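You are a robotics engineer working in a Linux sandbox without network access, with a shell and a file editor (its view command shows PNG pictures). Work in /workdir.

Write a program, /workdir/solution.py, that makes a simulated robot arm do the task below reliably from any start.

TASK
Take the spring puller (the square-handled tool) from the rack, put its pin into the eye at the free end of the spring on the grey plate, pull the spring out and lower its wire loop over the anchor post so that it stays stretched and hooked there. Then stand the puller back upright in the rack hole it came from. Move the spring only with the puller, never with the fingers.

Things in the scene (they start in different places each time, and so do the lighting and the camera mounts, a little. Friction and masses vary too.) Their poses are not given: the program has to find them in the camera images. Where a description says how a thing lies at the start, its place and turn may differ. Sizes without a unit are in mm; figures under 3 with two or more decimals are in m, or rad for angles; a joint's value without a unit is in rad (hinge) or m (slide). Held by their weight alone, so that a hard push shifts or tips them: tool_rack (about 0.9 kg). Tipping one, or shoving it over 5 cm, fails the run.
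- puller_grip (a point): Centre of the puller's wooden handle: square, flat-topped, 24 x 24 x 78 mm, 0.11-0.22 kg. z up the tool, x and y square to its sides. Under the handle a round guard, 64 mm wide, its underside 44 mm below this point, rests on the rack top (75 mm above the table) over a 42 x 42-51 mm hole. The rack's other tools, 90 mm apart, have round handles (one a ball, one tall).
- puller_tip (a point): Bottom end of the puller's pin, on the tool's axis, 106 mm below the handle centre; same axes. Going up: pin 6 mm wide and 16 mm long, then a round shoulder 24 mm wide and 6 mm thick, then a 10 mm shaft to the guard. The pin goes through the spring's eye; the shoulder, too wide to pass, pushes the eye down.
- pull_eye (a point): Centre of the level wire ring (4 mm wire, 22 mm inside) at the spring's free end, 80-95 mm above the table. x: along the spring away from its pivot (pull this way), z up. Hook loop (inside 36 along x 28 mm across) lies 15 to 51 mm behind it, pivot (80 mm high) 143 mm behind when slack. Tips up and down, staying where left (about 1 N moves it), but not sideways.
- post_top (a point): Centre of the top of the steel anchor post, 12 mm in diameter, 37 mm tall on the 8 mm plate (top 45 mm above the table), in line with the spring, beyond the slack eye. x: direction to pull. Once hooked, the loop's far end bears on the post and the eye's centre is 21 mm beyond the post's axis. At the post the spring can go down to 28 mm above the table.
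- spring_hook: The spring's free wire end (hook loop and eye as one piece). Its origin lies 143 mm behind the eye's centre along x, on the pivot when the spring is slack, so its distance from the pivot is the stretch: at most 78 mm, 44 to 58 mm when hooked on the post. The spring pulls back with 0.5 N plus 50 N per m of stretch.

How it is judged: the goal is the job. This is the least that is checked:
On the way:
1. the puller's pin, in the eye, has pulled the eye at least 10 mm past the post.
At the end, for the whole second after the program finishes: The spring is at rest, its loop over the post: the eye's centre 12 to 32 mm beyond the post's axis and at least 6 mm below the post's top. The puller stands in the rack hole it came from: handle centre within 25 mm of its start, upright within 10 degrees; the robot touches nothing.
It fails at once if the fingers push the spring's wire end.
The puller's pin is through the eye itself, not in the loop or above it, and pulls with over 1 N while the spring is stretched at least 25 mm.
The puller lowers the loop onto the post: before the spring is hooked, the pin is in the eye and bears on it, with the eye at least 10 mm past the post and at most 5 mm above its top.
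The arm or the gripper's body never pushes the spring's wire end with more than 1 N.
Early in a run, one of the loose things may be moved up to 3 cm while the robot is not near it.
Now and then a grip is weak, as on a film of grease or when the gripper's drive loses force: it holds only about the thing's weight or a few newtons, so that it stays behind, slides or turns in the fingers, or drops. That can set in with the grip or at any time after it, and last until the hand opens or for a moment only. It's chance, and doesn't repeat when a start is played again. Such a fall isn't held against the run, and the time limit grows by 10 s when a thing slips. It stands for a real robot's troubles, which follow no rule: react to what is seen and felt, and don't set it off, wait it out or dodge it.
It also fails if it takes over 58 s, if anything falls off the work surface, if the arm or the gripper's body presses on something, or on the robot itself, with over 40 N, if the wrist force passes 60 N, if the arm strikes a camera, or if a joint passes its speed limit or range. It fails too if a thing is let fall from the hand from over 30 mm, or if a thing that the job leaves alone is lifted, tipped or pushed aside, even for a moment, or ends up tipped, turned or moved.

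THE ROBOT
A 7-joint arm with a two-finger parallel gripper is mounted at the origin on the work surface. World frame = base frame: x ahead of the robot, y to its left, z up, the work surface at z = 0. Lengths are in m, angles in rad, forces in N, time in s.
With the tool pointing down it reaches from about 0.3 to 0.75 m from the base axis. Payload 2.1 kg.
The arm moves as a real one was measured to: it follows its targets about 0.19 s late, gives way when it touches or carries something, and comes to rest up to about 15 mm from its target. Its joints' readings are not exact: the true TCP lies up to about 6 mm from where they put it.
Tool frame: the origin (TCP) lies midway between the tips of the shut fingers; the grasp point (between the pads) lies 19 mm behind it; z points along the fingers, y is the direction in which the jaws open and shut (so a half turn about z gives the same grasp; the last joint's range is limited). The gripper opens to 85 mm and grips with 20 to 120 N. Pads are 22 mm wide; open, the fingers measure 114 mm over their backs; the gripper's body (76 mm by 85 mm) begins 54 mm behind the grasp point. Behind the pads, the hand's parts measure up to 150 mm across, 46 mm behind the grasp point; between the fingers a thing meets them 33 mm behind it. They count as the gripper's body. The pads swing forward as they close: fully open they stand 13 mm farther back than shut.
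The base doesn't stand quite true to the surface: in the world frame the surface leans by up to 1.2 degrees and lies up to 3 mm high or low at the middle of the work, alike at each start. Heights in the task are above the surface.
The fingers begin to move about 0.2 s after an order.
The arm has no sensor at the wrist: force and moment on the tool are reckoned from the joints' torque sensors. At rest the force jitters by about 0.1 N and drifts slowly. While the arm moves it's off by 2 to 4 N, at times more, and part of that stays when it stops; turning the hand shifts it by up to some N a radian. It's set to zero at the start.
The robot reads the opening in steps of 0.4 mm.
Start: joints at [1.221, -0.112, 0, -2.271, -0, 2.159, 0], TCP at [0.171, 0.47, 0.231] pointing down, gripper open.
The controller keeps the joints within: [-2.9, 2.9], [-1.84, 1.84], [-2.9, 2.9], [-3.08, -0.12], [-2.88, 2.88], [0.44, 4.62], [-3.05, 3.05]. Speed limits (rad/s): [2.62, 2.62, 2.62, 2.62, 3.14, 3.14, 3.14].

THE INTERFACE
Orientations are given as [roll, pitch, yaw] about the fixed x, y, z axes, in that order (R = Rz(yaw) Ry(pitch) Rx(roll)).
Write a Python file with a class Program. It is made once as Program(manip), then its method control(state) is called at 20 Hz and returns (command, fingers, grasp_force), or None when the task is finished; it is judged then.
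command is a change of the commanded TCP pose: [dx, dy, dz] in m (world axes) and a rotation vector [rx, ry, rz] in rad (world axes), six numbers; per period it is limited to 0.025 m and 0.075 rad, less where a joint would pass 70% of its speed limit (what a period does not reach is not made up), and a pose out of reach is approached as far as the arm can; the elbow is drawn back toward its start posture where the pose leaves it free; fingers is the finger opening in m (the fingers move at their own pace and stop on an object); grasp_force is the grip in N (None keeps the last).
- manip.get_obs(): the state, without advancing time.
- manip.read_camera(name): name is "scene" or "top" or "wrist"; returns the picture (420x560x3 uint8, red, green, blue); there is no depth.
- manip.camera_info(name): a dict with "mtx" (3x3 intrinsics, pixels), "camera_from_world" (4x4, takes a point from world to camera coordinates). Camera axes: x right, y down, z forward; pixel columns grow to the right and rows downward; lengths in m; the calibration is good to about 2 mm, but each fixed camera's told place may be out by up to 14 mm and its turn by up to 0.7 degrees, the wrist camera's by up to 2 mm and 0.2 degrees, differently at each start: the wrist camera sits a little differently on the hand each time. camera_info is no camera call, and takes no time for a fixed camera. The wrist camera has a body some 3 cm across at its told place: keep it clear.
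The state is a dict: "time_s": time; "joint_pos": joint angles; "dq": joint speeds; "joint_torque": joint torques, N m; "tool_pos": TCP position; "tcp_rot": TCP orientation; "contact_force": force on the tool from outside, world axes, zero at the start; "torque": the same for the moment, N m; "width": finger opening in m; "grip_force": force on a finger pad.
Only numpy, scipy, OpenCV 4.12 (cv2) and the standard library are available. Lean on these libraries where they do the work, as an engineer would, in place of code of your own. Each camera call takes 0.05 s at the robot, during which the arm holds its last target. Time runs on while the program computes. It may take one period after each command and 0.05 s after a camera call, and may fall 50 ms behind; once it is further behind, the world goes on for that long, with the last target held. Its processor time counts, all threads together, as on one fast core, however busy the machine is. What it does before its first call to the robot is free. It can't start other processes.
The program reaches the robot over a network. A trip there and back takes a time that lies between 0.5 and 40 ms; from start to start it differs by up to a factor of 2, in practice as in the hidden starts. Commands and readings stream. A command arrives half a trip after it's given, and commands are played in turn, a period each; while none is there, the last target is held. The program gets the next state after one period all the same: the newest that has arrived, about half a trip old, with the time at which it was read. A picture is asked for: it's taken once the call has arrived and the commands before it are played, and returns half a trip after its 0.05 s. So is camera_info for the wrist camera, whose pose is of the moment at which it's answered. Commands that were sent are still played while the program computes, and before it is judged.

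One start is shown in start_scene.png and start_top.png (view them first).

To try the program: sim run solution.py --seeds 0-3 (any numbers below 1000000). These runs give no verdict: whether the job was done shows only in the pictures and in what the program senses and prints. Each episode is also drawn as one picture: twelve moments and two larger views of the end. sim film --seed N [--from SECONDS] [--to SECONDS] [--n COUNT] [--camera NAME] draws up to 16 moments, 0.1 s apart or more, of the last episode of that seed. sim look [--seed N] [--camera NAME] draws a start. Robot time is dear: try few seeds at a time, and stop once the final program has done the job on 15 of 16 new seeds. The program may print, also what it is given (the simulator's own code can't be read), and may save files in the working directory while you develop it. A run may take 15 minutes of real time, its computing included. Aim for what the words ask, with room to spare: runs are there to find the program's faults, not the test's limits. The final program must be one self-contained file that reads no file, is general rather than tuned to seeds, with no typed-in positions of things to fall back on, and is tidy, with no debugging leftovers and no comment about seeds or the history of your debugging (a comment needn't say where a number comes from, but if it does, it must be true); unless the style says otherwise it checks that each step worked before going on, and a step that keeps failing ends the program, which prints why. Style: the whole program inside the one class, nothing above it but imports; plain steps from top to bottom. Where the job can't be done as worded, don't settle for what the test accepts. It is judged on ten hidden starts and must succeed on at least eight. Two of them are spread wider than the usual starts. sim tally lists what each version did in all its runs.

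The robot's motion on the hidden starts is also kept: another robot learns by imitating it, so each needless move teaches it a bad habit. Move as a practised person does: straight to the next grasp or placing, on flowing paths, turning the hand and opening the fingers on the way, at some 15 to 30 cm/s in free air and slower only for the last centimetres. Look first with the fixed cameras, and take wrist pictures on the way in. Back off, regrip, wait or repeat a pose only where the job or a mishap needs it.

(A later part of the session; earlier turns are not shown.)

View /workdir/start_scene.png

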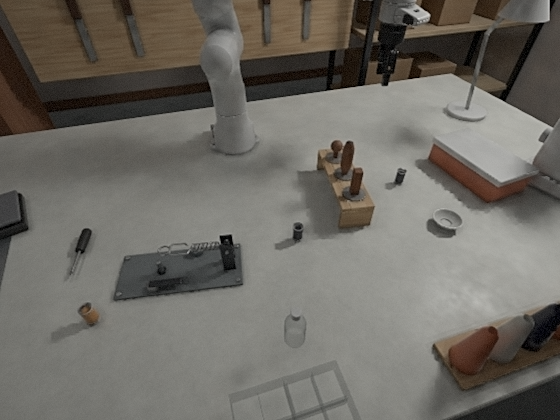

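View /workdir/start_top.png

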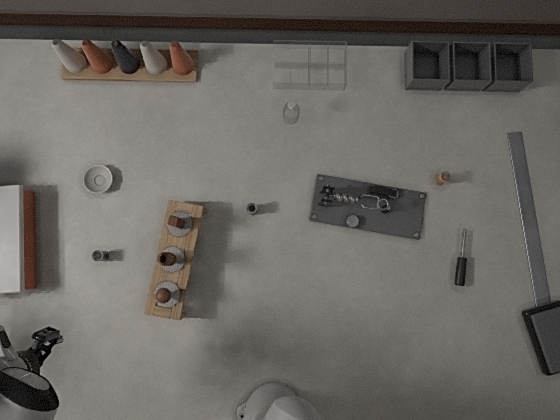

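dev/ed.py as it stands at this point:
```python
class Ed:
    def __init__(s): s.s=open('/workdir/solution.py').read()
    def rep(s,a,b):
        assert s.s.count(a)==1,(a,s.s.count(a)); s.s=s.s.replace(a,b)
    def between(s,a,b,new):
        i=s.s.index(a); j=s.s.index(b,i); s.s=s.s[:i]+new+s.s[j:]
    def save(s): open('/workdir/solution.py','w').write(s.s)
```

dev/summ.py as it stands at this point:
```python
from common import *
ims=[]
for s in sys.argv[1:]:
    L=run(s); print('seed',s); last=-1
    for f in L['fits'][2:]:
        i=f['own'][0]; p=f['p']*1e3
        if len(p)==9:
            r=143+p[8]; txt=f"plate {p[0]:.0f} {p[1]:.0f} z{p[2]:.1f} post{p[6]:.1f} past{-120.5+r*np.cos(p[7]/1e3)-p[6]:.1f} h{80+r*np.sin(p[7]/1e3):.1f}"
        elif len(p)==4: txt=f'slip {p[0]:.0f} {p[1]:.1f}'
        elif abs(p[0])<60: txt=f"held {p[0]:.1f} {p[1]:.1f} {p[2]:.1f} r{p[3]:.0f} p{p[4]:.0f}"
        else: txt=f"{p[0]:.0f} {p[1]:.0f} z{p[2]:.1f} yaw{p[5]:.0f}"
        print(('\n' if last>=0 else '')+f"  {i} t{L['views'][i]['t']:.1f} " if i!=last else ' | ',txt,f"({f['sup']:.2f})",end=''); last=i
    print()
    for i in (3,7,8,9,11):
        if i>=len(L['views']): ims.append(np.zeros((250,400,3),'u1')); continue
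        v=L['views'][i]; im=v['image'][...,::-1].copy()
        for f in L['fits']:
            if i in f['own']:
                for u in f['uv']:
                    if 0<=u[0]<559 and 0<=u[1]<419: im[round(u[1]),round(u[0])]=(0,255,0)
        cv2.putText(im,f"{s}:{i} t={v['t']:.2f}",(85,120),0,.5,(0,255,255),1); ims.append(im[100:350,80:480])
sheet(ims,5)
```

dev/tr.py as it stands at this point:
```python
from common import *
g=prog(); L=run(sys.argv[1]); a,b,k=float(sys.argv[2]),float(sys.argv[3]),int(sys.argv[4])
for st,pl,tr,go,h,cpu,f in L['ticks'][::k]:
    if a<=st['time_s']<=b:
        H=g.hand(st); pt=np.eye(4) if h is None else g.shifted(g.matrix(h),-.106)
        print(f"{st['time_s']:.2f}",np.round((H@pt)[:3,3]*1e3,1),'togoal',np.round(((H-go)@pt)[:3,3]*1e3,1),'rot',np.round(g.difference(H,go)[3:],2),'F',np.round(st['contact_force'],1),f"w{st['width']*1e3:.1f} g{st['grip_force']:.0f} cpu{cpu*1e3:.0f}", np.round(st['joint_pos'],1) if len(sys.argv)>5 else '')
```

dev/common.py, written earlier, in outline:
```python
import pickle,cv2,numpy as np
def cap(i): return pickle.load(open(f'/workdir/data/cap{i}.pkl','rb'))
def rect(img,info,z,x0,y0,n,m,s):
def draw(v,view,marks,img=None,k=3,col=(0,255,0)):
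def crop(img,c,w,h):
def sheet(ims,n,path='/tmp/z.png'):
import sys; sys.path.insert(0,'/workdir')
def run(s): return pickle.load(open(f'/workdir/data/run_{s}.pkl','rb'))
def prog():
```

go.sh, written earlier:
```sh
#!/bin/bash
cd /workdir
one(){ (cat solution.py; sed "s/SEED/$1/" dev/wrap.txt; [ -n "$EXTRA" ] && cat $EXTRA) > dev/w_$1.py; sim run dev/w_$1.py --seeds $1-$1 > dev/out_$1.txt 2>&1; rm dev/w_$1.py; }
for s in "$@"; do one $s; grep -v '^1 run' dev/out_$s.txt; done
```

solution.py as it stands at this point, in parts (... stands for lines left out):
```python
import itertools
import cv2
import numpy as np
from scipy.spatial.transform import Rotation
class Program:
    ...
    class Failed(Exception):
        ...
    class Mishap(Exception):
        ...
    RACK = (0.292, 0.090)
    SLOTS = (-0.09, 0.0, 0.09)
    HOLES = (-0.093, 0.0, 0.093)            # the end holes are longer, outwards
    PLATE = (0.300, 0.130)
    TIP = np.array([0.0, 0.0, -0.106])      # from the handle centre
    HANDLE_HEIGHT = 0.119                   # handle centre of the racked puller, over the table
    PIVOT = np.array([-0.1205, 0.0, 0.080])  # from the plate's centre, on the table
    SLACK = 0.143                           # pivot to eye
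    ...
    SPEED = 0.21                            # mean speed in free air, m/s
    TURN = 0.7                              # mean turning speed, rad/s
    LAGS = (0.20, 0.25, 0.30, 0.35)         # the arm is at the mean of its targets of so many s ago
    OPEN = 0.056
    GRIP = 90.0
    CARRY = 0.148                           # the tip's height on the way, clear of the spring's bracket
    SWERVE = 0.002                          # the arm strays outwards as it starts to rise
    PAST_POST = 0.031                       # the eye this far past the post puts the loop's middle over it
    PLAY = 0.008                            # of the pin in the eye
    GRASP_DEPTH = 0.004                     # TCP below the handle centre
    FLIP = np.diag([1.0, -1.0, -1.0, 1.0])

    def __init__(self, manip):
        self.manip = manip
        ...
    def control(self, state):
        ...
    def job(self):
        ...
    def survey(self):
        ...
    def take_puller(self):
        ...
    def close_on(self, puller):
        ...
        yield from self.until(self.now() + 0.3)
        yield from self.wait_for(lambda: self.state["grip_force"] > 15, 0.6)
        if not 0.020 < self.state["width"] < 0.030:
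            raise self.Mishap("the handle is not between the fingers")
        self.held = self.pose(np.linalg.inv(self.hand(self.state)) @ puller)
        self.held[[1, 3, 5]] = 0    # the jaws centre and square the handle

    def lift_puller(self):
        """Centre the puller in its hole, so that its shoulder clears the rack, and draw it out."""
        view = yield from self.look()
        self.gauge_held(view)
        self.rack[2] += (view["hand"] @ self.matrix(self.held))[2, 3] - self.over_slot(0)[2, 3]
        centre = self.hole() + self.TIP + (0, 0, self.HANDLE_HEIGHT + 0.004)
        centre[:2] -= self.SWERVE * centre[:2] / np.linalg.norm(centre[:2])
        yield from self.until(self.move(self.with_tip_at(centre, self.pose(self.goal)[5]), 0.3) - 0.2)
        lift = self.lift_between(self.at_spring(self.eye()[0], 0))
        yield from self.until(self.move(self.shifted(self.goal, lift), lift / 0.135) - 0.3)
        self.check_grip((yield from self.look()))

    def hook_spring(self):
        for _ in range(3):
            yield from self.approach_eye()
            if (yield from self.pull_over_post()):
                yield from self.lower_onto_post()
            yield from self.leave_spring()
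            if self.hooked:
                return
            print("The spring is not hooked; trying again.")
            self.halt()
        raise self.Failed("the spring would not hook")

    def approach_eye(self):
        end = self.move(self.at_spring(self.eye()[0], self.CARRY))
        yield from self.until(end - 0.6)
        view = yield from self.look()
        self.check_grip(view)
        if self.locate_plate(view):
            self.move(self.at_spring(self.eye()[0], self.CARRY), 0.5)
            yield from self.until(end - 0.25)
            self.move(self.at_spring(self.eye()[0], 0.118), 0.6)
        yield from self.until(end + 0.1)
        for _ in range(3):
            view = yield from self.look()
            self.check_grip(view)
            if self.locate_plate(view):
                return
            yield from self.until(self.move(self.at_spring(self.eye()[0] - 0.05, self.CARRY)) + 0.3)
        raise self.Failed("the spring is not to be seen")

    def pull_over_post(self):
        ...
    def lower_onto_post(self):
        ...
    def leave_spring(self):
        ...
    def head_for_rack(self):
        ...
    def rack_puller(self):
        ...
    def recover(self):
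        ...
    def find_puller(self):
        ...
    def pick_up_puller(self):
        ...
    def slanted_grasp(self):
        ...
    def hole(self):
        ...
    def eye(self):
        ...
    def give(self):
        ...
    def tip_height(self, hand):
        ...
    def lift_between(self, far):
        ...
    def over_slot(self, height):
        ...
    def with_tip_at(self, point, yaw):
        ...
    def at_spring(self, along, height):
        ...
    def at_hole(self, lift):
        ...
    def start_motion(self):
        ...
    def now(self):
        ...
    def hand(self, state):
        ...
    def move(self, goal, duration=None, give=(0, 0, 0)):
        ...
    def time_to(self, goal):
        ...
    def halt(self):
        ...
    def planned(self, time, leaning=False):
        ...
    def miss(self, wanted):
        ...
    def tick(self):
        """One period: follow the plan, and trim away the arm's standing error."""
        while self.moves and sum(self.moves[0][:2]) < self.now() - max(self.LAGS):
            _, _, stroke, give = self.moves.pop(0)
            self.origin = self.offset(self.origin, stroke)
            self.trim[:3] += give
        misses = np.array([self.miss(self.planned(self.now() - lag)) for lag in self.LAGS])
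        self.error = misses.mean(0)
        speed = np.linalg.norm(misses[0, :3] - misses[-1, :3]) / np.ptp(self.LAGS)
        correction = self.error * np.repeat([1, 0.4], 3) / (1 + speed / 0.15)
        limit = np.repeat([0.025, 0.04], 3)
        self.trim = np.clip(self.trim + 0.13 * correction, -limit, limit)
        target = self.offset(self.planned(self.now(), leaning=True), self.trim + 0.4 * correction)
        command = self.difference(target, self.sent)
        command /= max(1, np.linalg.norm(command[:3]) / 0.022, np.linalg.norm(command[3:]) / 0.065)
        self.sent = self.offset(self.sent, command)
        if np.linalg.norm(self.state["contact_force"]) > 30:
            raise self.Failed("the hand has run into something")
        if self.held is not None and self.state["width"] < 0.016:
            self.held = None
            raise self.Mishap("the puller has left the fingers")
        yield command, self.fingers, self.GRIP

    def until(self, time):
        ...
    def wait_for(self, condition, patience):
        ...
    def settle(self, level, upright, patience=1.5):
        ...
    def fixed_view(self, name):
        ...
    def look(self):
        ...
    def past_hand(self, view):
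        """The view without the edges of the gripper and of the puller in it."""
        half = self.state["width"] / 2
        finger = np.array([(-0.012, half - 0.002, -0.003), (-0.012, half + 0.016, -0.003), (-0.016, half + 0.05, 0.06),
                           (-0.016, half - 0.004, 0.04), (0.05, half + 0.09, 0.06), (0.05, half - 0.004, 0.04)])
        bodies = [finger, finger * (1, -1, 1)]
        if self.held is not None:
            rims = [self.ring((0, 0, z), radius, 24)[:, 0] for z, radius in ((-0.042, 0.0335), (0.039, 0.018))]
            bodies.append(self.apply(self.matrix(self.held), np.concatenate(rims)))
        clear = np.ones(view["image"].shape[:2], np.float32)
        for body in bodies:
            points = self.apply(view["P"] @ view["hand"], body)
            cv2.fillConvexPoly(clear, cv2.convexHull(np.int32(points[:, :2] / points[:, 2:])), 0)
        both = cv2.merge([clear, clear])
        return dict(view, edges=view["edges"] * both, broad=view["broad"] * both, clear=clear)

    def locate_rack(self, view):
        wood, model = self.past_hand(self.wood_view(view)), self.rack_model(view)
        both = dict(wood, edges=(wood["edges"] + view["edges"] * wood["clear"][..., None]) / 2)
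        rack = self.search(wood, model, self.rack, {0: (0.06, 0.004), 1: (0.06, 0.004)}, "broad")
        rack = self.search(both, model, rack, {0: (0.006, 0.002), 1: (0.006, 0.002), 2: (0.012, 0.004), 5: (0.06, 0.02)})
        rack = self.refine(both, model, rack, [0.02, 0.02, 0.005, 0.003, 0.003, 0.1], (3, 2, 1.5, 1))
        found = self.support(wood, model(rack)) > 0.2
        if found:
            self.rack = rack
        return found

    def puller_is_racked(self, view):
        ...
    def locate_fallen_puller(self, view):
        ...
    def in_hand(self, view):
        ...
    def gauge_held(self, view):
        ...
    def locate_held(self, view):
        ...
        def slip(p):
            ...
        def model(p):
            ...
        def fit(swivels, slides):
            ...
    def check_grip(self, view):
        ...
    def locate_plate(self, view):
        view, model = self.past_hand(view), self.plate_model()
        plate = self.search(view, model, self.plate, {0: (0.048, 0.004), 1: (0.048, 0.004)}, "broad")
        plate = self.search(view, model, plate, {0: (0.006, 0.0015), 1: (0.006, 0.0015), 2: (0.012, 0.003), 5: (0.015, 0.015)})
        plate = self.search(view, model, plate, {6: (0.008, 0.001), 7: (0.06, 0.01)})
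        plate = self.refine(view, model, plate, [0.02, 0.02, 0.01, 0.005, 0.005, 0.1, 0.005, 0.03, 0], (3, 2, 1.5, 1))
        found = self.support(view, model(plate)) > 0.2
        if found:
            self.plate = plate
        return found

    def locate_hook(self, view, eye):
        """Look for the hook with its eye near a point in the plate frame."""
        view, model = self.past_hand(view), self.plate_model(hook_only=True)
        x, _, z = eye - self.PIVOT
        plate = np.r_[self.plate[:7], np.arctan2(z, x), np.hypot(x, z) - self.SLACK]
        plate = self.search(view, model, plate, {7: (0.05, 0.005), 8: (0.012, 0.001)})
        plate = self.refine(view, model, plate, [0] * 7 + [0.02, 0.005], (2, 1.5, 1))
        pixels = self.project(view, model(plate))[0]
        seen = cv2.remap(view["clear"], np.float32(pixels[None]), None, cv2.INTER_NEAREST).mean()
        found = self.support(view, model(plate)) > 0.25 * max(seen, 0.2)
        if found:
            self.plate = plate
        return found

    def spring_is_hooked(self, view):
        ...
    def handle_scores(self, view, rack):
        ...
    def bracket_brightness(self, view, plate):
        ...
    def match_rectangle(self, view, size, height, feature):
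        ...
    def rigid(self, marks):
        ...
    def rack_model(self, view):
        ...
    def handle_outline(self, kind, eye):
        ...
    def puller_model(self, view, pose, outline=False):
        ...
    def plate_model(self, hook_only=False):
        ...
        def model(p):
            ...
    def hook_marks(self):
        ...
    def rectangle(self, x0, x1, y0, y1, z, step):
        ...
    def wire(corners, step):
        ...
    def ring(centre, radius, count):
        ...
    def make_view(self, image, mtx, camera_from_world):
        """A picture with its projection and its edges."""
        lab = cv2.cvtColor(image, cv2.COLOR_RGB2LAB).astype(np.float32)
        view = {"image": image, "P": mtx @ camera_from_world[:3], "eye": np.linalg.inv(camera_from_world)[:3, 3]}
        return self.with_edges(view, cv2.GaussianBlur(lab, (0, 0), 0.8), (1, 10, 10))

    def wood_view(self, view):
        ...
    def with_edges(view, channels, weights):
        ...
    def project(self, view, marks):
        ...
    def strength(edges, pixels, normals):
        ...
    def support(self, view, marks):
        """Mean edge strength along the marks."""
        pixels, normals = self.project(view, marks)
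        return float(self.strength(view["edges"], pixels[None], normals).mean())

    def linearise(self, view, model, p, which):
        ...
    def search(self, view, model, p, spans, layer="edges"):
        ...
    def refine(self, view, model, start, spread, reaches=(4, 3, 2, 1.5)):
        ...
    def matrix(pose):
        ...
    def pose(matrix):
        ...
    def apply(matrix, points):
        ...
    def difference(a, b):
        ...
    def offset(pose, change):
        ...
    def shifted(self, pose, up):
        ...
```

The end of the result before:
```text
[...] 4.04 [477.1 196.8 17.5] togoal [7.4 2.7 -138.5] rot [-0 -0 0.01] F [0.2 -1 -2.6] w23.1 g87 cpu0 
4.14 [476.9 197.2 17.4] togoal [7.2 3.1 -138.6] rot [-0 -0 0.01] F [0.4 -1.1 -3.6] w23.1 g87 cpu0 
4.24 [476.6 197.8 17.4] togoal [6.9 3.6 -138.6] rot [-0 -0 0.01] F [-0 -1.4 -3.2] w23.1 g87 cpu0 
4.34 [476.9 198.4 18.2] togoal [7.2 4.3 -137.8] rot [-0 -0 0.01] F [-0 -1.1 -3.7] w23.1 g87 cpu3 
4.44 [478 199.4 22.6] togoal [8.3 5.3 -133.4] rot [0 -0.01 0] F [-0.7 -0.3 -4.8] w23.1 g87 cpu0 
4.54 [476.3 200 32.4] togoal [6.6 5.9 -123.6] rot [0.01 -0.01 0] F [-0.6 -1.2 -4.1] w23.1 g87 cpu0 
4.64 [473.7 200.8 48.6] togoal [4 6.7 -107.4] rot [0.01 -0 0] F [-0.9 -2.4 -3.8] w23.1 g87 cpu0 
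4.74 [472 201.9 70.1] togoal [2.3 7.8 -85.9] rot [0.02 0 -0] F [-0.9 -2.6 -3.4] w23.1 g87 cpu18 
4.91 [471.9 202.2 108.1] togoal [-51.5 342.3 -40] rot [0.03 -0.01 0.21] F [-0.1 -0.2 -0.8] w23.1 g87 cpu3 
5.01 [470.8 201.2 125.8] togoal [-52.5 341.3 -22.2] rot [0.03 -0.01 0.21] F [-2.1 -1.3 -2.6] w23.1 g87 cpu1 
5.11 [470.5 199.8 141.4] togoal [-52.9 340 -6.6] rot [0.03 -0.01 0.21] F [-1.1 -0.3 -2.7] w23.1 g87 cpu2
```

```bash
cd /workdir/dev; python3 - <<'E'
from ed import Ed
e=Ed()
e.between("    def lift_puller","    def hook_spring",'''    def lift_puller(self):
        """Centre the puller in its hole, so that its shoulder clears the rack, and draw it out."""
        centre = self.with_tip_at(self.hole() + self.TIP + (0, 0, self.HANDLE_HEIGHT + 0.010), self.pose(self.goal)[5])
        self.move(centre, 0.3)
        view = yield from self.look()
        self.gauge_held(view)
        self.rack[2] += (view["hand"] @ self.matrix(self.held))[2, 3] - self.over_slot(0)[2, 3]
        room = (0.0045 if self.slot == 1 else 0.007, 0.0045)
        yield from self.wait_for(lambda: all(abs(self.miss(centre)[:2] @ self.matrix(self.rack)[:2, :2]) < room), 1.5)
        lift = self.lift_between(self.at_spring(self.eye()[0], 0)) - 0.010
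        yield from self.until(self.move(self.shifted(centre, lift), lift / 0.135) - 0.3)
        self.check_grip((yield from self.look()))

''')
e.between("    SWERVE =","    PAST_POST =","")
e.rep('''        correction = self.error * np.repeat([1, 0.4], 3) / (1 + speed / 0.15)
        limit = np.repeat([0.025, 0.04], 3)
''','''        slack = np.repeat([0, 0.025], 3)    # the wrist's friction is not worth fighting
        correction = (self.error - np.clip(self.error, -slack, slack)) / (1 + speed / 0.15)
        limit = np.repeat([0.025, 0.1], 3)
''')
e.rep('''        """Mean edge strength along the marks."""
        pixels, normals = self.project(view, marks)
        return float(self.strength(view["edges"], pixels[None], normals).mean())''','''        """Mean edge strength along the marks that are in sight; too few in sight count against it."""
        pixels, normals = self.project(view, marks)
        seen = cv2.remap(view["clear"], np.float32(pixels[None]), None, cv2.INTER_NEAREST).mean()
        return float(self.strength(view["edges"], pixels[None], normals).mean() / max(seen, 0.3))''')
e.rep('''        view = {"image": image, "P": mtx @ camera_from_world[:3], "eye": np.linalg.inv(camera_from_world)[:3, 3]}''','''        view = {"image": image, "clear": np.ones(image.shape[:2], np.float32),
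                "P": mtx @ camera_from_world[:3], "eye": np.linalg.inv(camera_from_world)[:3, 3]}''')
e.rep('''        clear = np.ones(view["image"].shape[:2], np.float32)
''','''        clear = view["clear"].copy()
''')
e.between("        pixels = self.project(view, model(plate))[0]","        if found:",'''        found = self.support(view, model(plate)) > 0.28
''')
e.rep("found = self.support(wood, model(rack)) > 0.2","found = self.support(wood, model(rack)) > 0.35")
e.rep("found = self.support(view, model(plate)) > 0.2\n","found = self.support(view, model(plate)) > 0.28\n")
e.rep('''        self.locate_plate(view)
        if self.locate_hook(view, np.array([self.plate[6] + 0.021, 0, 0.032])):
            past, _, height = self.eye() - (self.plate[6], 0, 0)
            return 0.014 < past < 0.030 and height < 0.039
        return False
''','''        self.locate_plate(view)
        if self.locate_hook(view, np.array([self.plate[6] + 0.021, 0, 0.032])):
            past, _, height = self.eye() - (self.plate[6], 0, 0)
            return 0.014 < past < 0.030 and height < 0.039
        self.plate[8] = 0
        return False
''')
e.save()
E
sed -i "s/not in('edges','broad')/not in('edges','broad','clear')/" wrap.txt
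./go.sh 9 13 14 15 | grep -v drawn; python3 summ.py 9 13 14 15; python3 tr.py 9 1.8 11.5 2
```

```text
seed 9: ran (17.6 s, 0.11 s of it while the program computed)
  peaks (forces smoothed over 0.04 s; joint_speed as a share of its limit): {'wrist_N': 10.32, 'joint_speed': 0.18}
  printed:
    Mishap at 14.8 s: the puller does not stand in its hole
seed 13: ran (17.59 s, 0.07 s of it while the program computed)
  peaks (forces smoothed over 0.04 s; joint_speed as a share of its limit): {'wrist_N': 10.22, 'joint_speed': 0.3}
seed 14: ran (26.69 s, 0.11 s of it while the program computed)
  peaks (forces smoothed over 0.04 s; joint_speed as a share of its limit): {'wrist_N': 9.79, 'joint_speed': 0.39}
  printed:
    The spring is not hooked; trying again.
    Mishap at 23.9 s: the puller does not stand in its hole
seed 15: ran (17.55 s, 0.08 s of it while the program computed)
  peaks (forces smoothed over 0.04 s; joint_speed as a share of its limit): {'wrist_N': 7.31, 'joint_speed': 0.17}
seed 9
  2 t2.0  554 244 z4.0 yaw549 (0.47)
  3 t2.4  552 244 z5.1 yaw550 (0.38) |  477 197 z124.1 yaw412 (0.45)
  4 t3.8  held -0.4 1.9 4.9 r-2 p-16 (0.40)
  5 t4.6  slip -20 0.5 (0.37)
  6 t5.7  slip 29 7.0 (0.41) |  plate 507 -129 z6.0 post43.3 past-21.3 h91.3 (0.45)
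  7 t6.4  slip -14 -0.7 (0.33) |  plate 505 -129 z2.9 post48.8 past-26.9 h92.8 (0.52)
  8 t8.4  slip -11 -1.3 (0.33) |  plate 505 -129 z2.9 post48.8 past16.9 h75.7 (0.46)
  9 t11.1  slip -22 -0.6 (0.33) |  plate 505 -127 z3.6 post48.6 past16.2 h61.0 (0.42) |  plate 505 -127 z3.6 post48.6 past21.0 h31.8 (0.48)
  10 t11.9  slip -10 1.1 (0.39)
  11 t14.7  552 244 z5.3 yaw553 (0.31)
  12 t16.0  553 244 z5.3 yaw549 (0.36) |  473 192 z124.3 yaw595 (0.49)
seed 13
  2 t1.9  503 154 z4.1 yaw139 (0.53)
  3 t2.3  503 154 z4.4 yaw136 (0.42) |  412 142 z123.4 yaw431 (0.48)
  4 t3.7  held 1.1 2.2 2.1 r6 p-17 (0.46)
  5 t4.5  slip -3 0.5 (0.40)
  6 t6.0  slip 18 0.2 (0.37) |  plate 608 -217 z7.4 post42.3 past-19.9 h84.0 (0.54)
  7 t6.7  slip -3 0.6 (0.35) |  plate 609 -218 z4.5 post42.5 past-20.0 h82.0 (0.59)
  8 t8.9  slip 36 0.0 (0.37) |  plate 609 -218 z4.5 post42.5 past20.4 h76.4 (0.56)
  9 t11.6  slip 41 8.2 (0.35) |  plate 608 -218 z5.1 post44.3 past17.3 h58.6 (0.48) |  plate 608 -218 z5.1 post44.3 past18.2 h35.1 (0.51)
  10 t12.7  slip 1 0.5 (0.36)
  11 t16.0  502 153 z4.2 yaw134 (0.40) |  412 139 z123.2 yaw157 (0.50)
seed 14
  2 t1.9  563 180 z-1.9 yaw130 (0.49)
  3 t2.4  560 182 z3.3 yaw138 (0.33)
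  4 t3.4  560 181 z0.9 yaw138 (0.45) |  470 168 z120.0 yaw571 (0.46)
  5 t5.2  held -1.4 1.0 2.5 r-5 p-8 (0.42)
  6 t6.0  slip -1 0.8 (0.40)
  7 t7.7  slip 6 0.1 (0.40) |  plate 504 -278 z4.2 post46.1 past-24.2 h92.8 (0.47)
  8 t8.4  slip -3 0.0 (0.33) |  plate 503 -278 z2.5 post47.9 past-26.2 h94.9 (0.52)
  9 t10.8  slip 10 -0.4 (0.38) |  plate 503 -278 z2.5 post47.9 past18.4 h72.0 (0.48)
  10 t13.5  slip -4 0.1 (0.34) |  plate 503 -279 z3.1 post47.8 past18.1 h64.6 (0.42) |  plate 503 -279 z3.1 post47.8 past20.9 h40.2 (0.41)
  11 t13.7  slip -3 0.1 (0.35) |  plate 503 -279 z3.7 post47.5 past20.8 h38.6 (0.48)
  12 t14.5  slip -2 0.1 (0.36) |  plate 503 -278 z2.1 post45.0 past23.1 h37.6 (0.51)
  13 t17.0  slip 15 -0.1 (0.35) |  plate 503 -278 z2.1 post45.0 past25.7 h34.1 (0.43)
  14 t19.7  slip -6 0.9 (0.34) |  plate 503 -279 z3.4 post48.1 past21.1 h28.4 (0.49) |  plate 503 -279 z3.4 post48.1 past20.8 h29.6 (0.43)
  15 t21.1  slip 5 1.1 (0.39)
  16 t23.8  560 182 z-1.3 yaw137 (0.31)
  17 t25.1  562 182 z-1.4 yaw136 (0.36) |  469 167 z117.6 yaw155 (0.47)
seed 15
  2 t1.7  518 329 z6.4 yaw178 (0.50)
  3 t2.1  517 330 z7.3 yaw185 (0.53) |  519 330 z126.7 yaw271 (0.56)
  4 t3.5  held -0.2 -1.4 0.9 r0 p-8 (0.45)
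  5 t4.3  slip 9 1.1 (0.39)
  6 t6.2  slip 27 -0.6 (0.33) |  plate 569 -189 z-1.7 post47.5 past-25.2 h88.9 (0.40)
  7 t7.0  slip 15 -0.3 (0.36) |  plate 565 -183 z4.7 post47.1 past-25.1 h91.1 (0.60)
  8 t9.1  slip 44 9.0 (0.37) |  plate 565 -183 z4.7 post47.1 past18.7 h72.7 (0.63)
  9 t11.9  slip 27 -0.5 (0.36) |  plate 564 -179 z7.6 post46.5 past18.6 h61.2 (0.41) |  plate 564 -179 z7.6 post46.5 past25.1 h36.9 (0.34)
  10 t13.5  slip 40 8.7 (0.43)
  11 t16.0  516 331 z6.7 yaw190 (0.49) |  518 326 z126.1 yaw237 (0.55)
1.86 [392.3 271.5 227.4] togoal [-94.8 66.2 3.4] rot [0 0.01 0.17] F [-1.8 -0.9 -2.8] w56.1 g0 cpu0 
1.96 [412 254.1 228.3] togoal [-75.2 48.8 4.3] rot [0 0.01 0.12] F [-2.1 -2 -0.9] w56.1 g0 cpu52 
2.12 [441.6 230.5 227.8] togoal [-35.4 33.6 -0.2] rot [-0 0 0.07] F [-0.6 -2 -1.8] w56.1 g0 cpu3 
2.23 [455.1 220.6 226.6] togoal [-21.9 23.7 -1.4] rot [-0.01 0 0.04] F [-0.9 -1.8 -1.4] w56.1 g0 cpu1 
2.33 [467.9 211.5 225.5] togoal [-9.1 14.6 22.5] rot [-0.01 -0 0.02] F [-2.2 0.3 -2.5] w56.1 g0 cpu1 
2.42 [476.7 204.4 224.4] togoal [-0.4 7.5 21.5] rot [-0.02 -0 0] F [-3.1 0.4 -1.5] w56.1 g0 cpu34 
2.59 [480.6 198.2 223.6] togoal [3.7 1.3 103.6] rot [-0.02 -0 0.13] F [-2.7 0.6 -1.9] w56.1 g0 cpu1 
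2.69 [480.1 197.5 222.8] togoal [3.2 0.7 102.7] rot [-0.02 0 0.13] F [-2.5 0.6 -0.9] w56.1 g0 cpu0 
2.79 [478.6 197.9 218.7] togoal [1.7 1.1 98.6] rot [-0.02 0 0.13] F [-2 0.3 -0.4] w56.1 g0 cpu0 
2.89 [477.4 198.3 209.7] togoal [0.5 1.5 89.6] rot [-0.02 0 0.11] F [-0.9 1.1 0.8] w56.1 g0 cpu0 
2.99 [476.5 197.7 196.2] togoal [-0.4 0.9 76.2] rot [-0.01 0 0.08] F [-0.4 -0.1 0] w56.1 g0 cpu2 
3.09 [476 197 180.5] togoal [-0.8 0.2 60.4] rot [-0.02 0 0.05] F [-0.9 -1 -0.7] w56.1 g0 cpu0 
3.19 [475.8 196.7 164.2] togoal [-1.1 -0.1 44.1] rot [-0.02 0 0.03] F [0.5 -0.1 -1.6] w56.1 g0 cpu0 
3.29 [475.7 196.7 148.5] togoal [-1.2 -0.2 28.4] rot [-0.02 0 0.02] F [-2.1 -0.8 -2.2] w56.1 g0 cpu0 
3.39 [475.7 196.6 134.8] togoal [-1.2 -0.2 14.8] rot [-0.02 0.01 0.02] F [-1.2 -2.5 -2.1] w56.1 g0 cpu2 
3.49 [475.8 196.5 124.8] togoal [-1.1 -0.3 4.8] rot [-0.02 0.01 0.01] F [-0.4 -2.1 -2.4] w56.1 g0 cpu3 
3.59 [476 196.4 119.8] togoal [-0.9 -0.4 -0.3] rot [-0.02 0.01 0.01] F [0.2 -1.4 -1.8] w52.5 g0 cpu1 
3.69 [476.1 196.5 118.8] togoal [-0.8 -0.4 -1.3] rot [-0.02 0.01 0.01] F [-0 -1 -0.6] w37.6 g0 cpu1 
3.79 [476 194.8 18.1] togoal [5.3 0 -10] rot [-0.01 -0.01 0.01] F [-0.7 -0.4 5.4] w23.4 g68 cpu26 
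3.96 [475.3 197 18.5] togoal [5.9 0.8 -134.4] rot [-0.01 -0.01 0.01] F [0.2 -1.8 -3.6] w23.1 g87 cpu2 
4.06 [475.2 197.2 18.5] togoal [5.8 1 -134.5] rot [-0.01 -0.01 0.01] F [0.3 -1.4 -3.3] w23.1 g87 cpu0 
4.16 [475 197.9 18.6] togoal [5.6 1.7 -134.4] rot [-0.01 -0.01 0.01] F [0.4 -1.7 -4.7] w23.1 g87 cpu2 
4.26 [474.7 199 21.6] togoal [5.3 2.8 -131.3] rot [-0.01 -0.01 0.01] F [0.2 -1.5 -5.1] w23.1 g87 cpu3 
4.36 [473.7 200.4 30.8] togoal [4.3 4.2 -122.2] rot [-0.01 -0 0.01] F [-1 -0.9 -4.7] w23.1 g87 cpu3 
4.46 [473.1 202.1 46.9] togoal [3.7 5.9 -106.1] rot [-0 0 0.01] F [-1.8 -1.3 -5.3] w23.1 g87 cpu0 
4.56 [472.7 203.7 68.3] togoal [3.3 7.5 -84.7] rot [0 0.01 0.01] F [-0.7 -1.4 -2.6] w23.1 g87 cpu26 
4.72 [472.7 204.2 106.3] togoal [-49.8 344.2 -41.7] rot [0.01 -0 0.23] F [0.1 -2.7 -2] w23.1 g87 cpu0 
4.83 [471.5 203.2 124.2] togoal [-51.1 343.2 -23.8] rot [0.01 -0 0.23] F [-1.3 -0.8 -3.7] w23.1 g87 cpu0 
4.92 [470.9 201.9 139.8] togoal [-51.6 341.9 -8.2] rot [0.01 -0 0.22] F [-1.3 -0.4 -1.4] w23.1 g87 cpu2 
5.03 [471.8 197.9 149.9] togoal [-50.8 337.9 1.9] rot [0.01 -0.01 0.22] F [-2.2 -0.2 -1.2] w23.1 g87 cpu0 
5.12 [474 188.1 153.6] togoal [-48.6 328.1 5.6] rot [0.01 -0.01 0.21] F [-2 0.5 -2.8] w23.1 g87 cpu0 
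5.22 [478.1 172.7 153.7] togoal [-44.4 312.7 5.7] rot [0.01 -0.01 0.19] F [-1.7 1.4 -1.9] w23.1 g87 cpu3 
5.33 [482.3 151.2 151.8] togoal [-40.2 291.2 3.7] rot [0 -0 0.17] F [-1.2 -0.4 -2.5] w23.1 g87 cpu1 
5.42 [486.3 124.6 149.9] togoal [-36.2 264.6 1.9] rot [0 0 0.16] F [-0.3 0.3 -3.3] w23.1 g87 cpu0 
5.53 [490.4 94.9 149.1] togoal [-32.2 234.9 1.1] rot [0 0 0.14] F [-1.9 -1.5 -3.9] w23.1 g87 cpu2 
5.62 [494.4 63.9 149.3] togoal [-28.2 203.9 1.3] rot [0 0 0.12] F [-2.8 0.1 -1.5] w23.1 g87 cpu3 
5.72 [497.4 32.8 149.5] togoal [-25.2 172.8 1.5] rot [0 0 0.1] F [0.2 -1.4 -3.5] w23.1 g87 cpu28 
5.89 [498.2 -15 149.1] togoal [-11.2 135.3 -4.8] rot [0.01 0 0.07] F [-1.6 -3.5 -3.9] w23.1 g87 cpu3 
5.99 [498.7 -36.9 149.8] togoal [-10.7 113.5 -4.1] rot [0.01 0 0.05] F [-2.9 2.1 -3.2] w23.1 g87 cpu0 
6.09 [502.1 -64.1 151.3] togoal [-7.2 86.3 27.4] rot [0.01 -0 0.03] F [-1.3 0.4 -1.6] w23.1 g87 cpu1 
6.19 [505.8 -94.2 152.4] togoal [-3.5 56.1 28.4] rot [0 -0.01 0.02] F [-1.2 -0.5 -3.6] w23.1 g87 cpu3 
6.29 [507.6 -121.1 152.4] togoal [-1.7 29.2 28.4] rot [-0 -0.01 0.01] F [-1.8 -3 -3] w23.1 g87 cpu1 
6.39 [506.8 -140.4 150.7] togoal [-2.5 9.9 26.7] rot [-0.01 -0.01 -0] F [-1.5 -2.6 -3.3] w23.1 g87 cpu23 
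6.57 [501.8 -153 143.4] togoal [-6.5 -2.4 35.7] rot [-0.01 0.01 -0.01] F [-0.9 -1.5 -2.7] w23.1 g87 cpu1 
6.67 [501.6 -152.1 139] togoal [-6.7 -1.5 31.3] rot [-0.01 0.02 -0.01] F [-0.9 -1.5 -1.7] w23.1 g87 cpu2 
6.77 [504 -149.8 133.3] togoal [-4.3 0.8 25.6] rot [-0.01 0.02 -0.01] F [-1.6 -1.8 -2.8] w23.1 g87 cpu0 
6.87 [506.4 -148.6 126.4] togoal [-1.8 2 18.6] rot [-0.01 0.02 -0] F [-1.9 -2.3 -1.9] w23.1 g87 cpu0 
6.97 [507.6 -148.8 118.7] togoal [-0.4 1.8 53.8] rot [-0.01 0.02 -0.01] F [-1.5 -2.2 -1.7] w23.1 g87 cpu0 
7.07 [507.5 -150.1 111.8] togoal [-0.6 0.6 46.9] rot [-0.01 0.02 -0.01] F [-2.1 -1.8 -2.2] w23.1 g87 cpu0 
7.17 [506.7 -151.4 107.7] togoal [-1.4 -0.8 42.8] rot [-0.01 0.02 -0.01] F [-1.4 -2.2 -3.2] w23.1 g87 cpu2 
7.27 [506.8 -152 106] togoal [-1.3 -1.4 41.1] rot [-0.01 0.02 -0.01] F [-1.4 -1.7 -3] w23.1 g87 cpu3 
7.37 [507.7 -151.7 103.6] togoal [-0.4 -1.1 38.7] rot [-0.01 0.02 -0.01] F [-1.5 -2.9 -2] w23.1 g87 cpu4 
7.47 [508.5 -150.8 98.1] togoal [0.4 -0.2 33.1] rot [-0.01 0.02 -0.01] F [-1.8 -2.1 -2.1] w23.1 g87 cpu1 
7.57 [508.5 -150 89.1] togoal [-12 65.2 36.2] rot [-0.01 0.02 -0.01] F [-1.4 -1.4 -1.5] w23.1 g87 cpu2 
7.67 [507.9 -149.8 78.5] togoal [-12.6 65.5 25.6] rot [-0.01 0.02 -0.01] F [-1.4 -1.4 -1.7] w23.1 g87 cpu2 
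7.77 [507.6 -150.1 69.7] togoal [-12.9 65.2 16.8] rot [-0.01 0.02 -0.01] F [-0.7 -0.7 -1.3] w23.1 g87 cpu0 
7.87 [507.5 -152.6 64.6] togoal [-13 62.7 11.7] rot [-0.01 0.02 -0.01] F [-1.4 -0.6 -2.3] w23.1 g87 cpu0 
7.97 [506.9 -157.8 62.3] togoal [-13.6 57.5 9.3] rot [-0.01 0.02 -0.01] F [-1 -0.1 -2.6] w23.1 g87 cpu2 
8.07 [507.2 -165.3 61.8] togoal [-13.3 50 8.8] rot [-0.01 0.02 -0.01] F [-1.5 -0.2 -3.1] w23.1 g87 cpu2 
8.17 [509.3 -174.7 61.6] togoal [-11.2 40.6 8.7] rot [-0.01 0.02 -0.01] F [-3 1.4 -2.4] w23.1 g87 cpu2 
8.27 [511.9 -185.3 60.3] togoal [-8.7 30 7.4] rot [-0 0.01 -0.01] F [-3.2 1.3 -2.1] w23.1 g88 cpu4 
8.37 [514.6 -195.6 58.1] togoal [-6 19.6 5.2] rot [-0 0.01 -0.01] F [-3.8 1.4 -2.3] w23.1 g88 cpu2 
8.53 [518.4 -208.8 53.6] togoal [-1.9 6.4 37.7] rot [-0 0.01 -0.01] F [-3.4 1.3 -2.9] w23.1 g88 cpu19 
8.63 [519.9 -212.5 51.5] togoal [-0.4 2.7 35.6] rot [-0 0.01 -0.01] F [-3.6 2.9 -2.1] w23.1 g88 cpu1 
8.73 [520.9 -213.2 50.3] togoal [0.6 2 34.4] rot [-0 0.02 -0.01] F [-3.6 3.1 -1.9] w23.1 g88 cpu0 
8.83 [521.1 -212.5 49.7] togoal [0.8 2.6 33.8] rot [0 0.02 -0.01] F [-3.7 2.8 -1.7] w23.1 g88 cpu2 
8.93 [520.6 -212 48.3] togoal [0.3 3.2 32.4] rot [0 0.02 -0.01] F [-2.8 2.3 -1.7] w23.1 g88 cpu2 
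9.03 [519.4 -211.9 45.2] togoal [-0.9 3.3 29.3] rot [0 0.02 -0.01] F [-2.2 2.5 -1.9] w23.1 g88 cpu3 
9.13 [519.8 -212.6 39.9] togoal [-0.6 2.6 24] rot [0 0.02 -0.01] F [-2.6 1.6 -0.5] w23.1 g88 cpu3 
9.23 [520.2 -213.5 32.4] togoal [2.8 -13.4 13.5] rot [0 0.02 -0.01] F [-1.9 1.5 0.6] w23.1 g88 cpu2 
9.33 [520.3 -214.1 24.3] togoal [2.9 -14 5.4] rot [0 0.03 -0.01] F [-2.5 3.1 -1.2] w23.1 g88 cpu1 
9.43 [520.3 -214.3 17.9] togoal [2.9 -14.2 -1] rot [0 0.03 -0.01] F [-2 2.1 -1.5] w23.1 g88 cpu3 
9.53 [520.5 -213.4 15] togoal [3 -13.3 -3.9] rot [0.01 0.03 -0] F [-1.8 0.7 -1] w23.1 g88 cpu0 
9.63 [521.1 -210.8 14.5] togoal [3.6 -10.7 -4.4] rot [0.01 0.03 -0] F [-3 -0 -0.9] w23.1 g88 cpu2 
9.73 [521.1 -206.6 13.9] togoal [3.7 -6.5 -137.1] rot [0.01 0.03 0] F [-3.8 -0.3 -0.7] w23.1 g88 cpu1 
9.83 [521.1 -202.2 13.6] togoal [3.7 -2.1 -137.3] rot [0.01 0.03 0.01] F [-3.4 -2.2 -0.5] w23.1 g88 cpu0 
9.93 [522.8 -201.8 15.1] togoal [5.4 -1.7 -135.9] rot [0.01 0.02 0.01] F [-2.5 -1.6 -2.5] w23.1 g88 cpu2 
10.03 [523.3 -201.7 17.6] togoal [5.9 -1.6 -133.3] rot [0.01 0.02 0.01] F [-2.5 -0.7 -4.6] w23.1 g88 cpu1 
10.13 [524.8 -201.4 23] togoal [7.4 -1.3 -128] rot [0.01 0.01 0.01] F [-3.1 -1 -4.7] w23.1 g88 cpu1 
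10.23 [525.4 -200.5 33.2] togoal [8 -0.5 -117.7] rot [0.01 0 0.01] F [-1.9 -1.4 -4.5] w23.1 g88 cpu0 
10.33 [526.2 -200.5 50] togoal [55.5 -395.2 -103.1] rot [0.01 -0 -0.35] F [-1.1 -1.7 -5.5] w23.1 g88 cpu2 
10.43 [525.6 -200.4 71.9] togoal [55 -395.1 -81.2] rot [0.01 -0.01 -0.35] F [-1.8 -1.2 -3.9] w23.1 g88 cpu0 
10.53 [524.9 -200.1 95.9] togoal [54.3 -394.8 -57.2] rot [0.01 -0.01 -0.35] F [-1.5 -1.3 -4.1] w23.1 g88 cpu0 
10.63 [524 -198.5 118.3] togoal [53.4 -393.2 -34.8] rot [0.02 -0.01 -0.35] F [-2.1 -2.7 -3.7] w23.1 g88 cpu2 
10.73 [522.8 -193.1 136] togoal [52.2 -387.7 -17.1] rot [0.02 -0.02 -0.34] F [-1.4 -2.8 -2.6] w23.1 g88 cpu1 
10.83 [521.8 -182.6 147.7] togoal [51.1 -377.3 -5.4] rot [0.02 -0.02 -0.33] F [-1.3 -2.5 -1.5] w23.1 g88 cpu2 
10.93 [521.7 -167.7 153.3] togoal [51.1 -362.4 0.2] rot [0.02 -0.02 -0.32] F [-1.5 -3 -2] w23.1 g88 cpu0 
11.03 [519.8 -147.1 153] togoal [49.2 -341.8 -0] rot [0.02 -0.01 -0.3] F [-0.6 -4.4 -3.6] w23.1 g88 cpu0 
11.20 [511.9 -103.1 149.5] togoal [41.3 -297.8 -3.6] rot [0.02 0 -0.26] F [-1.7 -2 -2.4] w23.1 g88 cpu57 
11.30 [507.2 -79 149.2] togoal [36.6 -273.7 -3.9] rot [0.02 0.01 -0.24] F [-2 -3.4 -2.1] w23.1 g88 cpu2 
11.40 [502.9 -53.5 149.9] togoal [32.3 -248.2 -3.2] rot [0.02 0.01 -0.22] F [-0.8 -4.9 -2.4] w23.1 g88 cpu0 
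11.50 [498.4 -20.2 151] togoal [27.8 -214.9 -2] rot [0.01 0.01 -0.18] F [-0.3 -3 -3.2] w23.1 g88 cpu2
```

```bash
cd /workdir/dev; sed -i 's/_tm.process_time()-t, s.fingers))/_tm.process_time()-t, s.fingers)); s.L.setdefault("sent",[]).append((s.now(),s.sent.copy()))/' wrap.txt
sed -i 's/model(rack)) > 0.35/model(rack)) > 0.25/' ../solution.py
./go.sh 16 17 | grep -v drawn; python3 summ.py 16 17 | grep -E "seed|past2|past1"
cat > fr.py <<'E'
from common import *
from scipy.spatial.transform import Rotation as R
from scipy.optimize import least_squares
g=prog()
DH=[(0,.333,0),(0,0,-1),(0,.316,1),(.0825,0,1),(-.0825,.384,-1),(0,0,1),(.088,0,1)]
def jac(q,p):
    T=np.eye(4); J=[]
    for (a,d,al),th in zip(DH,q):
        T=T@g.matrix([a,0,0,al*np.pi/2,0,0])@g.matrix([0,0,d,0,0,th]); J.append(np.r_[np.cross(T[:3,2],p-T[:3,3]),T[:3,2]])
    return np.array(J).T,T
D=[]
for s in sys.argv[1:]:
    L=run(s); t=np.array([x[0]['time_s'] for x in L['ticks']]); tc=np.array([x[0] for x in L['sent']]); C=np.array([g.pose(x[1]) for x in L['sent']])
    rows=[]; prev=None
    for (st,*r),tt in zip(L['ticks'],t):
        c=np.mean([[np.interp(tt-d,tc,C[:,k]) for k in range(6)] for d in g.LAGS],0); H=g.hand(st); J,T=jac(st['joint_pos'],H[:3,3])
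        c=g.matrix(c); v=np.zeros(6) if prev is None else g.difference(c,prev); prev=c
        rows.append((g.difference(c,H),J,v,st['dq'],r[3] is not None,tt,st['joint_pos'],T[:3,3]+T[:3,2]*.27-H[:3,3]))
    D.append(rows)
    print(rows[0][-1],rows[100][-1])
W=np.r_[1,1,1,.2,.2,.2]*1e3
for Kx,Kr in((0,0),(400,15),(750,15)):
  for play in (.002,.006,.015):
    A=[];b=[];keep=[]
    for rows in D:
        s=np.zeros(7); qp=rows[0][6]
        for e,J,v,dq,h,tt,q,_ in rows:
            s=np.clip(s+(q-qp)/play,-1,1); qp=q
            Cm=J@np.linalg.inv(np.diag([40,30,50,25,35,25,10.])+J.T@np.diag([Kx]*3+[Kr]*3)@J)
            A.append(np.c_[Cm*s,Cm*dq,Cm@J.T[:,2]*h]*W[:,None]); b.append(e*W); keep.append(np.linalg.norm(v[:3])<.006)
    A=np.array(A)[keep];b=np.array(b)[keep]
    x=np.linalg.lstsq(A.reshape(-1,15),b.ravel(),rcond=None)[0]
    print(Kx,play,np.round(x,2),np.round(b.std(0),1),np.round((b-A@x).std(0),1))
E
python3 fr.py 16; python3 fr.py 17
```

```text
seed 16: ran (16.11 s, 0.09 s of it while the program computed)
  peaks (forces smoothed over 0.04 s; joint_speed as a share of its limit): {'wrist_N': 8.61, 'joint_speed': 0.2}
seed 17: ran (18.07 s, 0.14 s of it while the program computed)
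  peaks (forces smoothed over 0.04 s; joint_speed as a share of its limit): {'wrist_N': 8.1, 'joint_speed': 0.39}
seed 16
  8 t8.6  slip -2 0.0 (0.40) |  plate 600 -98 z3.6 post48.7 past18.1 h69.4 (0.54)
  9 t11.3  slip 3 -0.0 (0.40) |  plate 599 -97 z4.8 post47.5 past17.8 h54.3 (0.43) |  plate 599 -97 z4.8 post47.5 past20.6 h29.0 (0.44)
seed 17
  8 t9.5  slip -15 0.7 (0.47) |  plate 568 -307 z4.9 post44.7 past19.1 h71.5 (0.48)
  9 t12.3  slip -19 0.4 (0.51) |  plate 569 -307 z2.5 post45.1 past18.2 h64.0 (0.34) |  plate 569 -307 z2.5 post45.1 past21.1 h33.6 (0.37)
[1.364e-05 3.731e-05 0.0104] [0.0001112 -5.284e-05 0.0104]
0 0.002 [0.14 -0.02 -0.15 0.02 0.13 0.24 0.01 -0.87 0.66 2.22 0.95 6.56 0.94 1 0.23] [2.5 4.7 2.7 2.3 1.9 1.3] [2.1 3.4 2.4 1.7 1.2 1.8]
0 0.006 [0.13 -0.06 -0.19 0.02 0.13 0.21 0.02 -0.97 0.86 2.54 0.98 6.16 1.2 0.97 0.22] [2.5 4.7 2.7 2.3 1.9 1.3] [2.2 3.4 2.4 1.7 1.2 1.8]
0 0.015 [0.15 -0.08 -0.19 0.02 0.16 0.19 0.05 -1.09 0.92 2.12 1.13 6.02 1.47 0.74 0.21] [2.5 4.7 2.7 2.3 1.9 1.3] [2.3 3.3 2.4 1.6 1.2 1.8]
400 0.002 [0.64 0.36 -1.44 0.44 0.46 0.97 0.06 -4.84 1.98 21.95 0.6 10.01 -0.28 2.58 3.9] [2.5 4.7 2.7 2.3 1.9 1.3] [1.7 3.6 3 1.4 1.2 1.6]
400 0.006 [0.67 0.22 -1.6 0.34 0.43 0.91 0.06 -5.38 3.04 23.32 1.79 11.56 0.39 2.66 3.88] [2.5 4.7 2.7 2.3 1.9 1.3] [1.9 3.6 3 1.4 1.2 1.6]
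400 0.015 [0.72 0.12 -1.45 -0.05 0.41 0.86 0.11 -5.92 4 18.83 4.39 14.15 1.04 2.31 3.87] [2.5 4.7 2.7 2.3 1.9 1.3] [2.1 3.6 3 1.5 1.3 1.6]
750 0.002 [0.54 0.76 -2.41 0.6 0.46 1.22 0.05 -2.95 2.68 36.05 -0.38 10.91 -0.58 2.8 6.46] [2.5 4.7 2.7 2.3 1.9 1.3] [1.6 3.7 3 1.4 1.5 1.6]
750 0.006 [0.63 0.59 -2.6 0.45 0.42 1.13 0.05 -3.56 4.04 37.72 1.01 13.53 0.4 2.87 6.48] [2.5 4.7 2.7 2.3 1.9 1.3] [1.8 3.7 3 1.4 1.5 1.6]
750 0.015 [0.76 0.37 -2.31 -0.14 0.37 1.07 0.1 -4.71 5.71 29.69 4.2 16.72 1.25 2.46 6.38] [2.5 4.7 2.7 2.3 1.9 1.3] [2.1 3.7 3 1.5 1.5 1.6]
[1.352e-05 3.703e-05 0.0104] [-2.262e-06 -3.731e-05 0.0104]
0 0.002 [0.2 -0.03 -0.07 0.02 0.53 0.28 0.13 -1.42 0.85 -0.33 0.58 3.97 0.83 -0.43 0.18] [2.8 6.1 2.2 3.2 1.8 2.2] [2.3 3 2.2 1.2 1.3 1.7]
0 0.006 [0.16 -0.05 -0.21 0.02 0.4 0.26 0.15 -0.84 0.94 1.36 0.7 5.45 1.09 -0.4 0.16] [2.8 6.1 2.2 3.2 1.8 2.2] [2.3 3.5 2.3 1.2 1.6 1.6]
0 0.015 [0.2 -0.08 -0.28 0.02 0.1 0.22 0.12 -1.12 1.08 2.99 0.93 9.91 1.5 -0.3 0.15] [2.8 6.1 2.2 3.2 1.8 2.2] [2.4 3.8 2.3 1.6 1.7 1.6]
400 0.002 [1.24 0.23 -2.74 0.58 0.75 0.99 0.33 -9.44 3.33 32.4 1.03 9.6 -0.74 -0.78 3.3] [2.8 6.1 2.2 3.2 1.8 2.2] [2.1 4 3.1 1.5 1.2 1.1]
400 0.006 [1.1 0.1 -2.99 0.49 0.64 0.96 0.35 -10.32 4.45 31.03 2.73 11.66 -0.19 -0.77 3.32] [2.8 6.1 2.2 3.2 1.8 2.2] [2.1 4.1 3.1 1.4 1.5 1.2]
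400 0.015 [1.22 -0.04 -2.93 0.42 0.27 0.91 0.33 -9.98 5.34 30.88 4.4 19.87 0.49 -0.74 3.25] [2.8 6.1 2.2 3.2 1.8 2.2] [2.2 4.1 3 1.7 1.7 1.4]
750 0.002 [1.52 0.56 -4.67 0.83 0.68 1.27 0.32 -11.49 4.66 52.25 1.24 11.8 -1.16 -0.83 5.55] [2.8 6.1 2.2 3.2 1.8 2.2] [2 4.3 3 1.5 1.4 1.1]
750 0.006 [1.44 0.51 -5.01 0.64 0.65 1.18 0.34 -14.77 5.45 49.01 3.84 12.8 -0.22 -0.81 5.65] [2.8 6.1 2.2 3.2 1.8 2.2] [2 4.4 3 1.5 1.6 1.2]
750 0.015 [1.58 0.29 -4.98 0.52 0.31 1.09 0.32 -13.89 7.03 47.26 5.76 21.33 0.75 -0.73 5.56] [2.8 6.1 2.2 3.2 1.8 2.2] [2.1 4.4 2.9 1.8 1.8 1.5]
```

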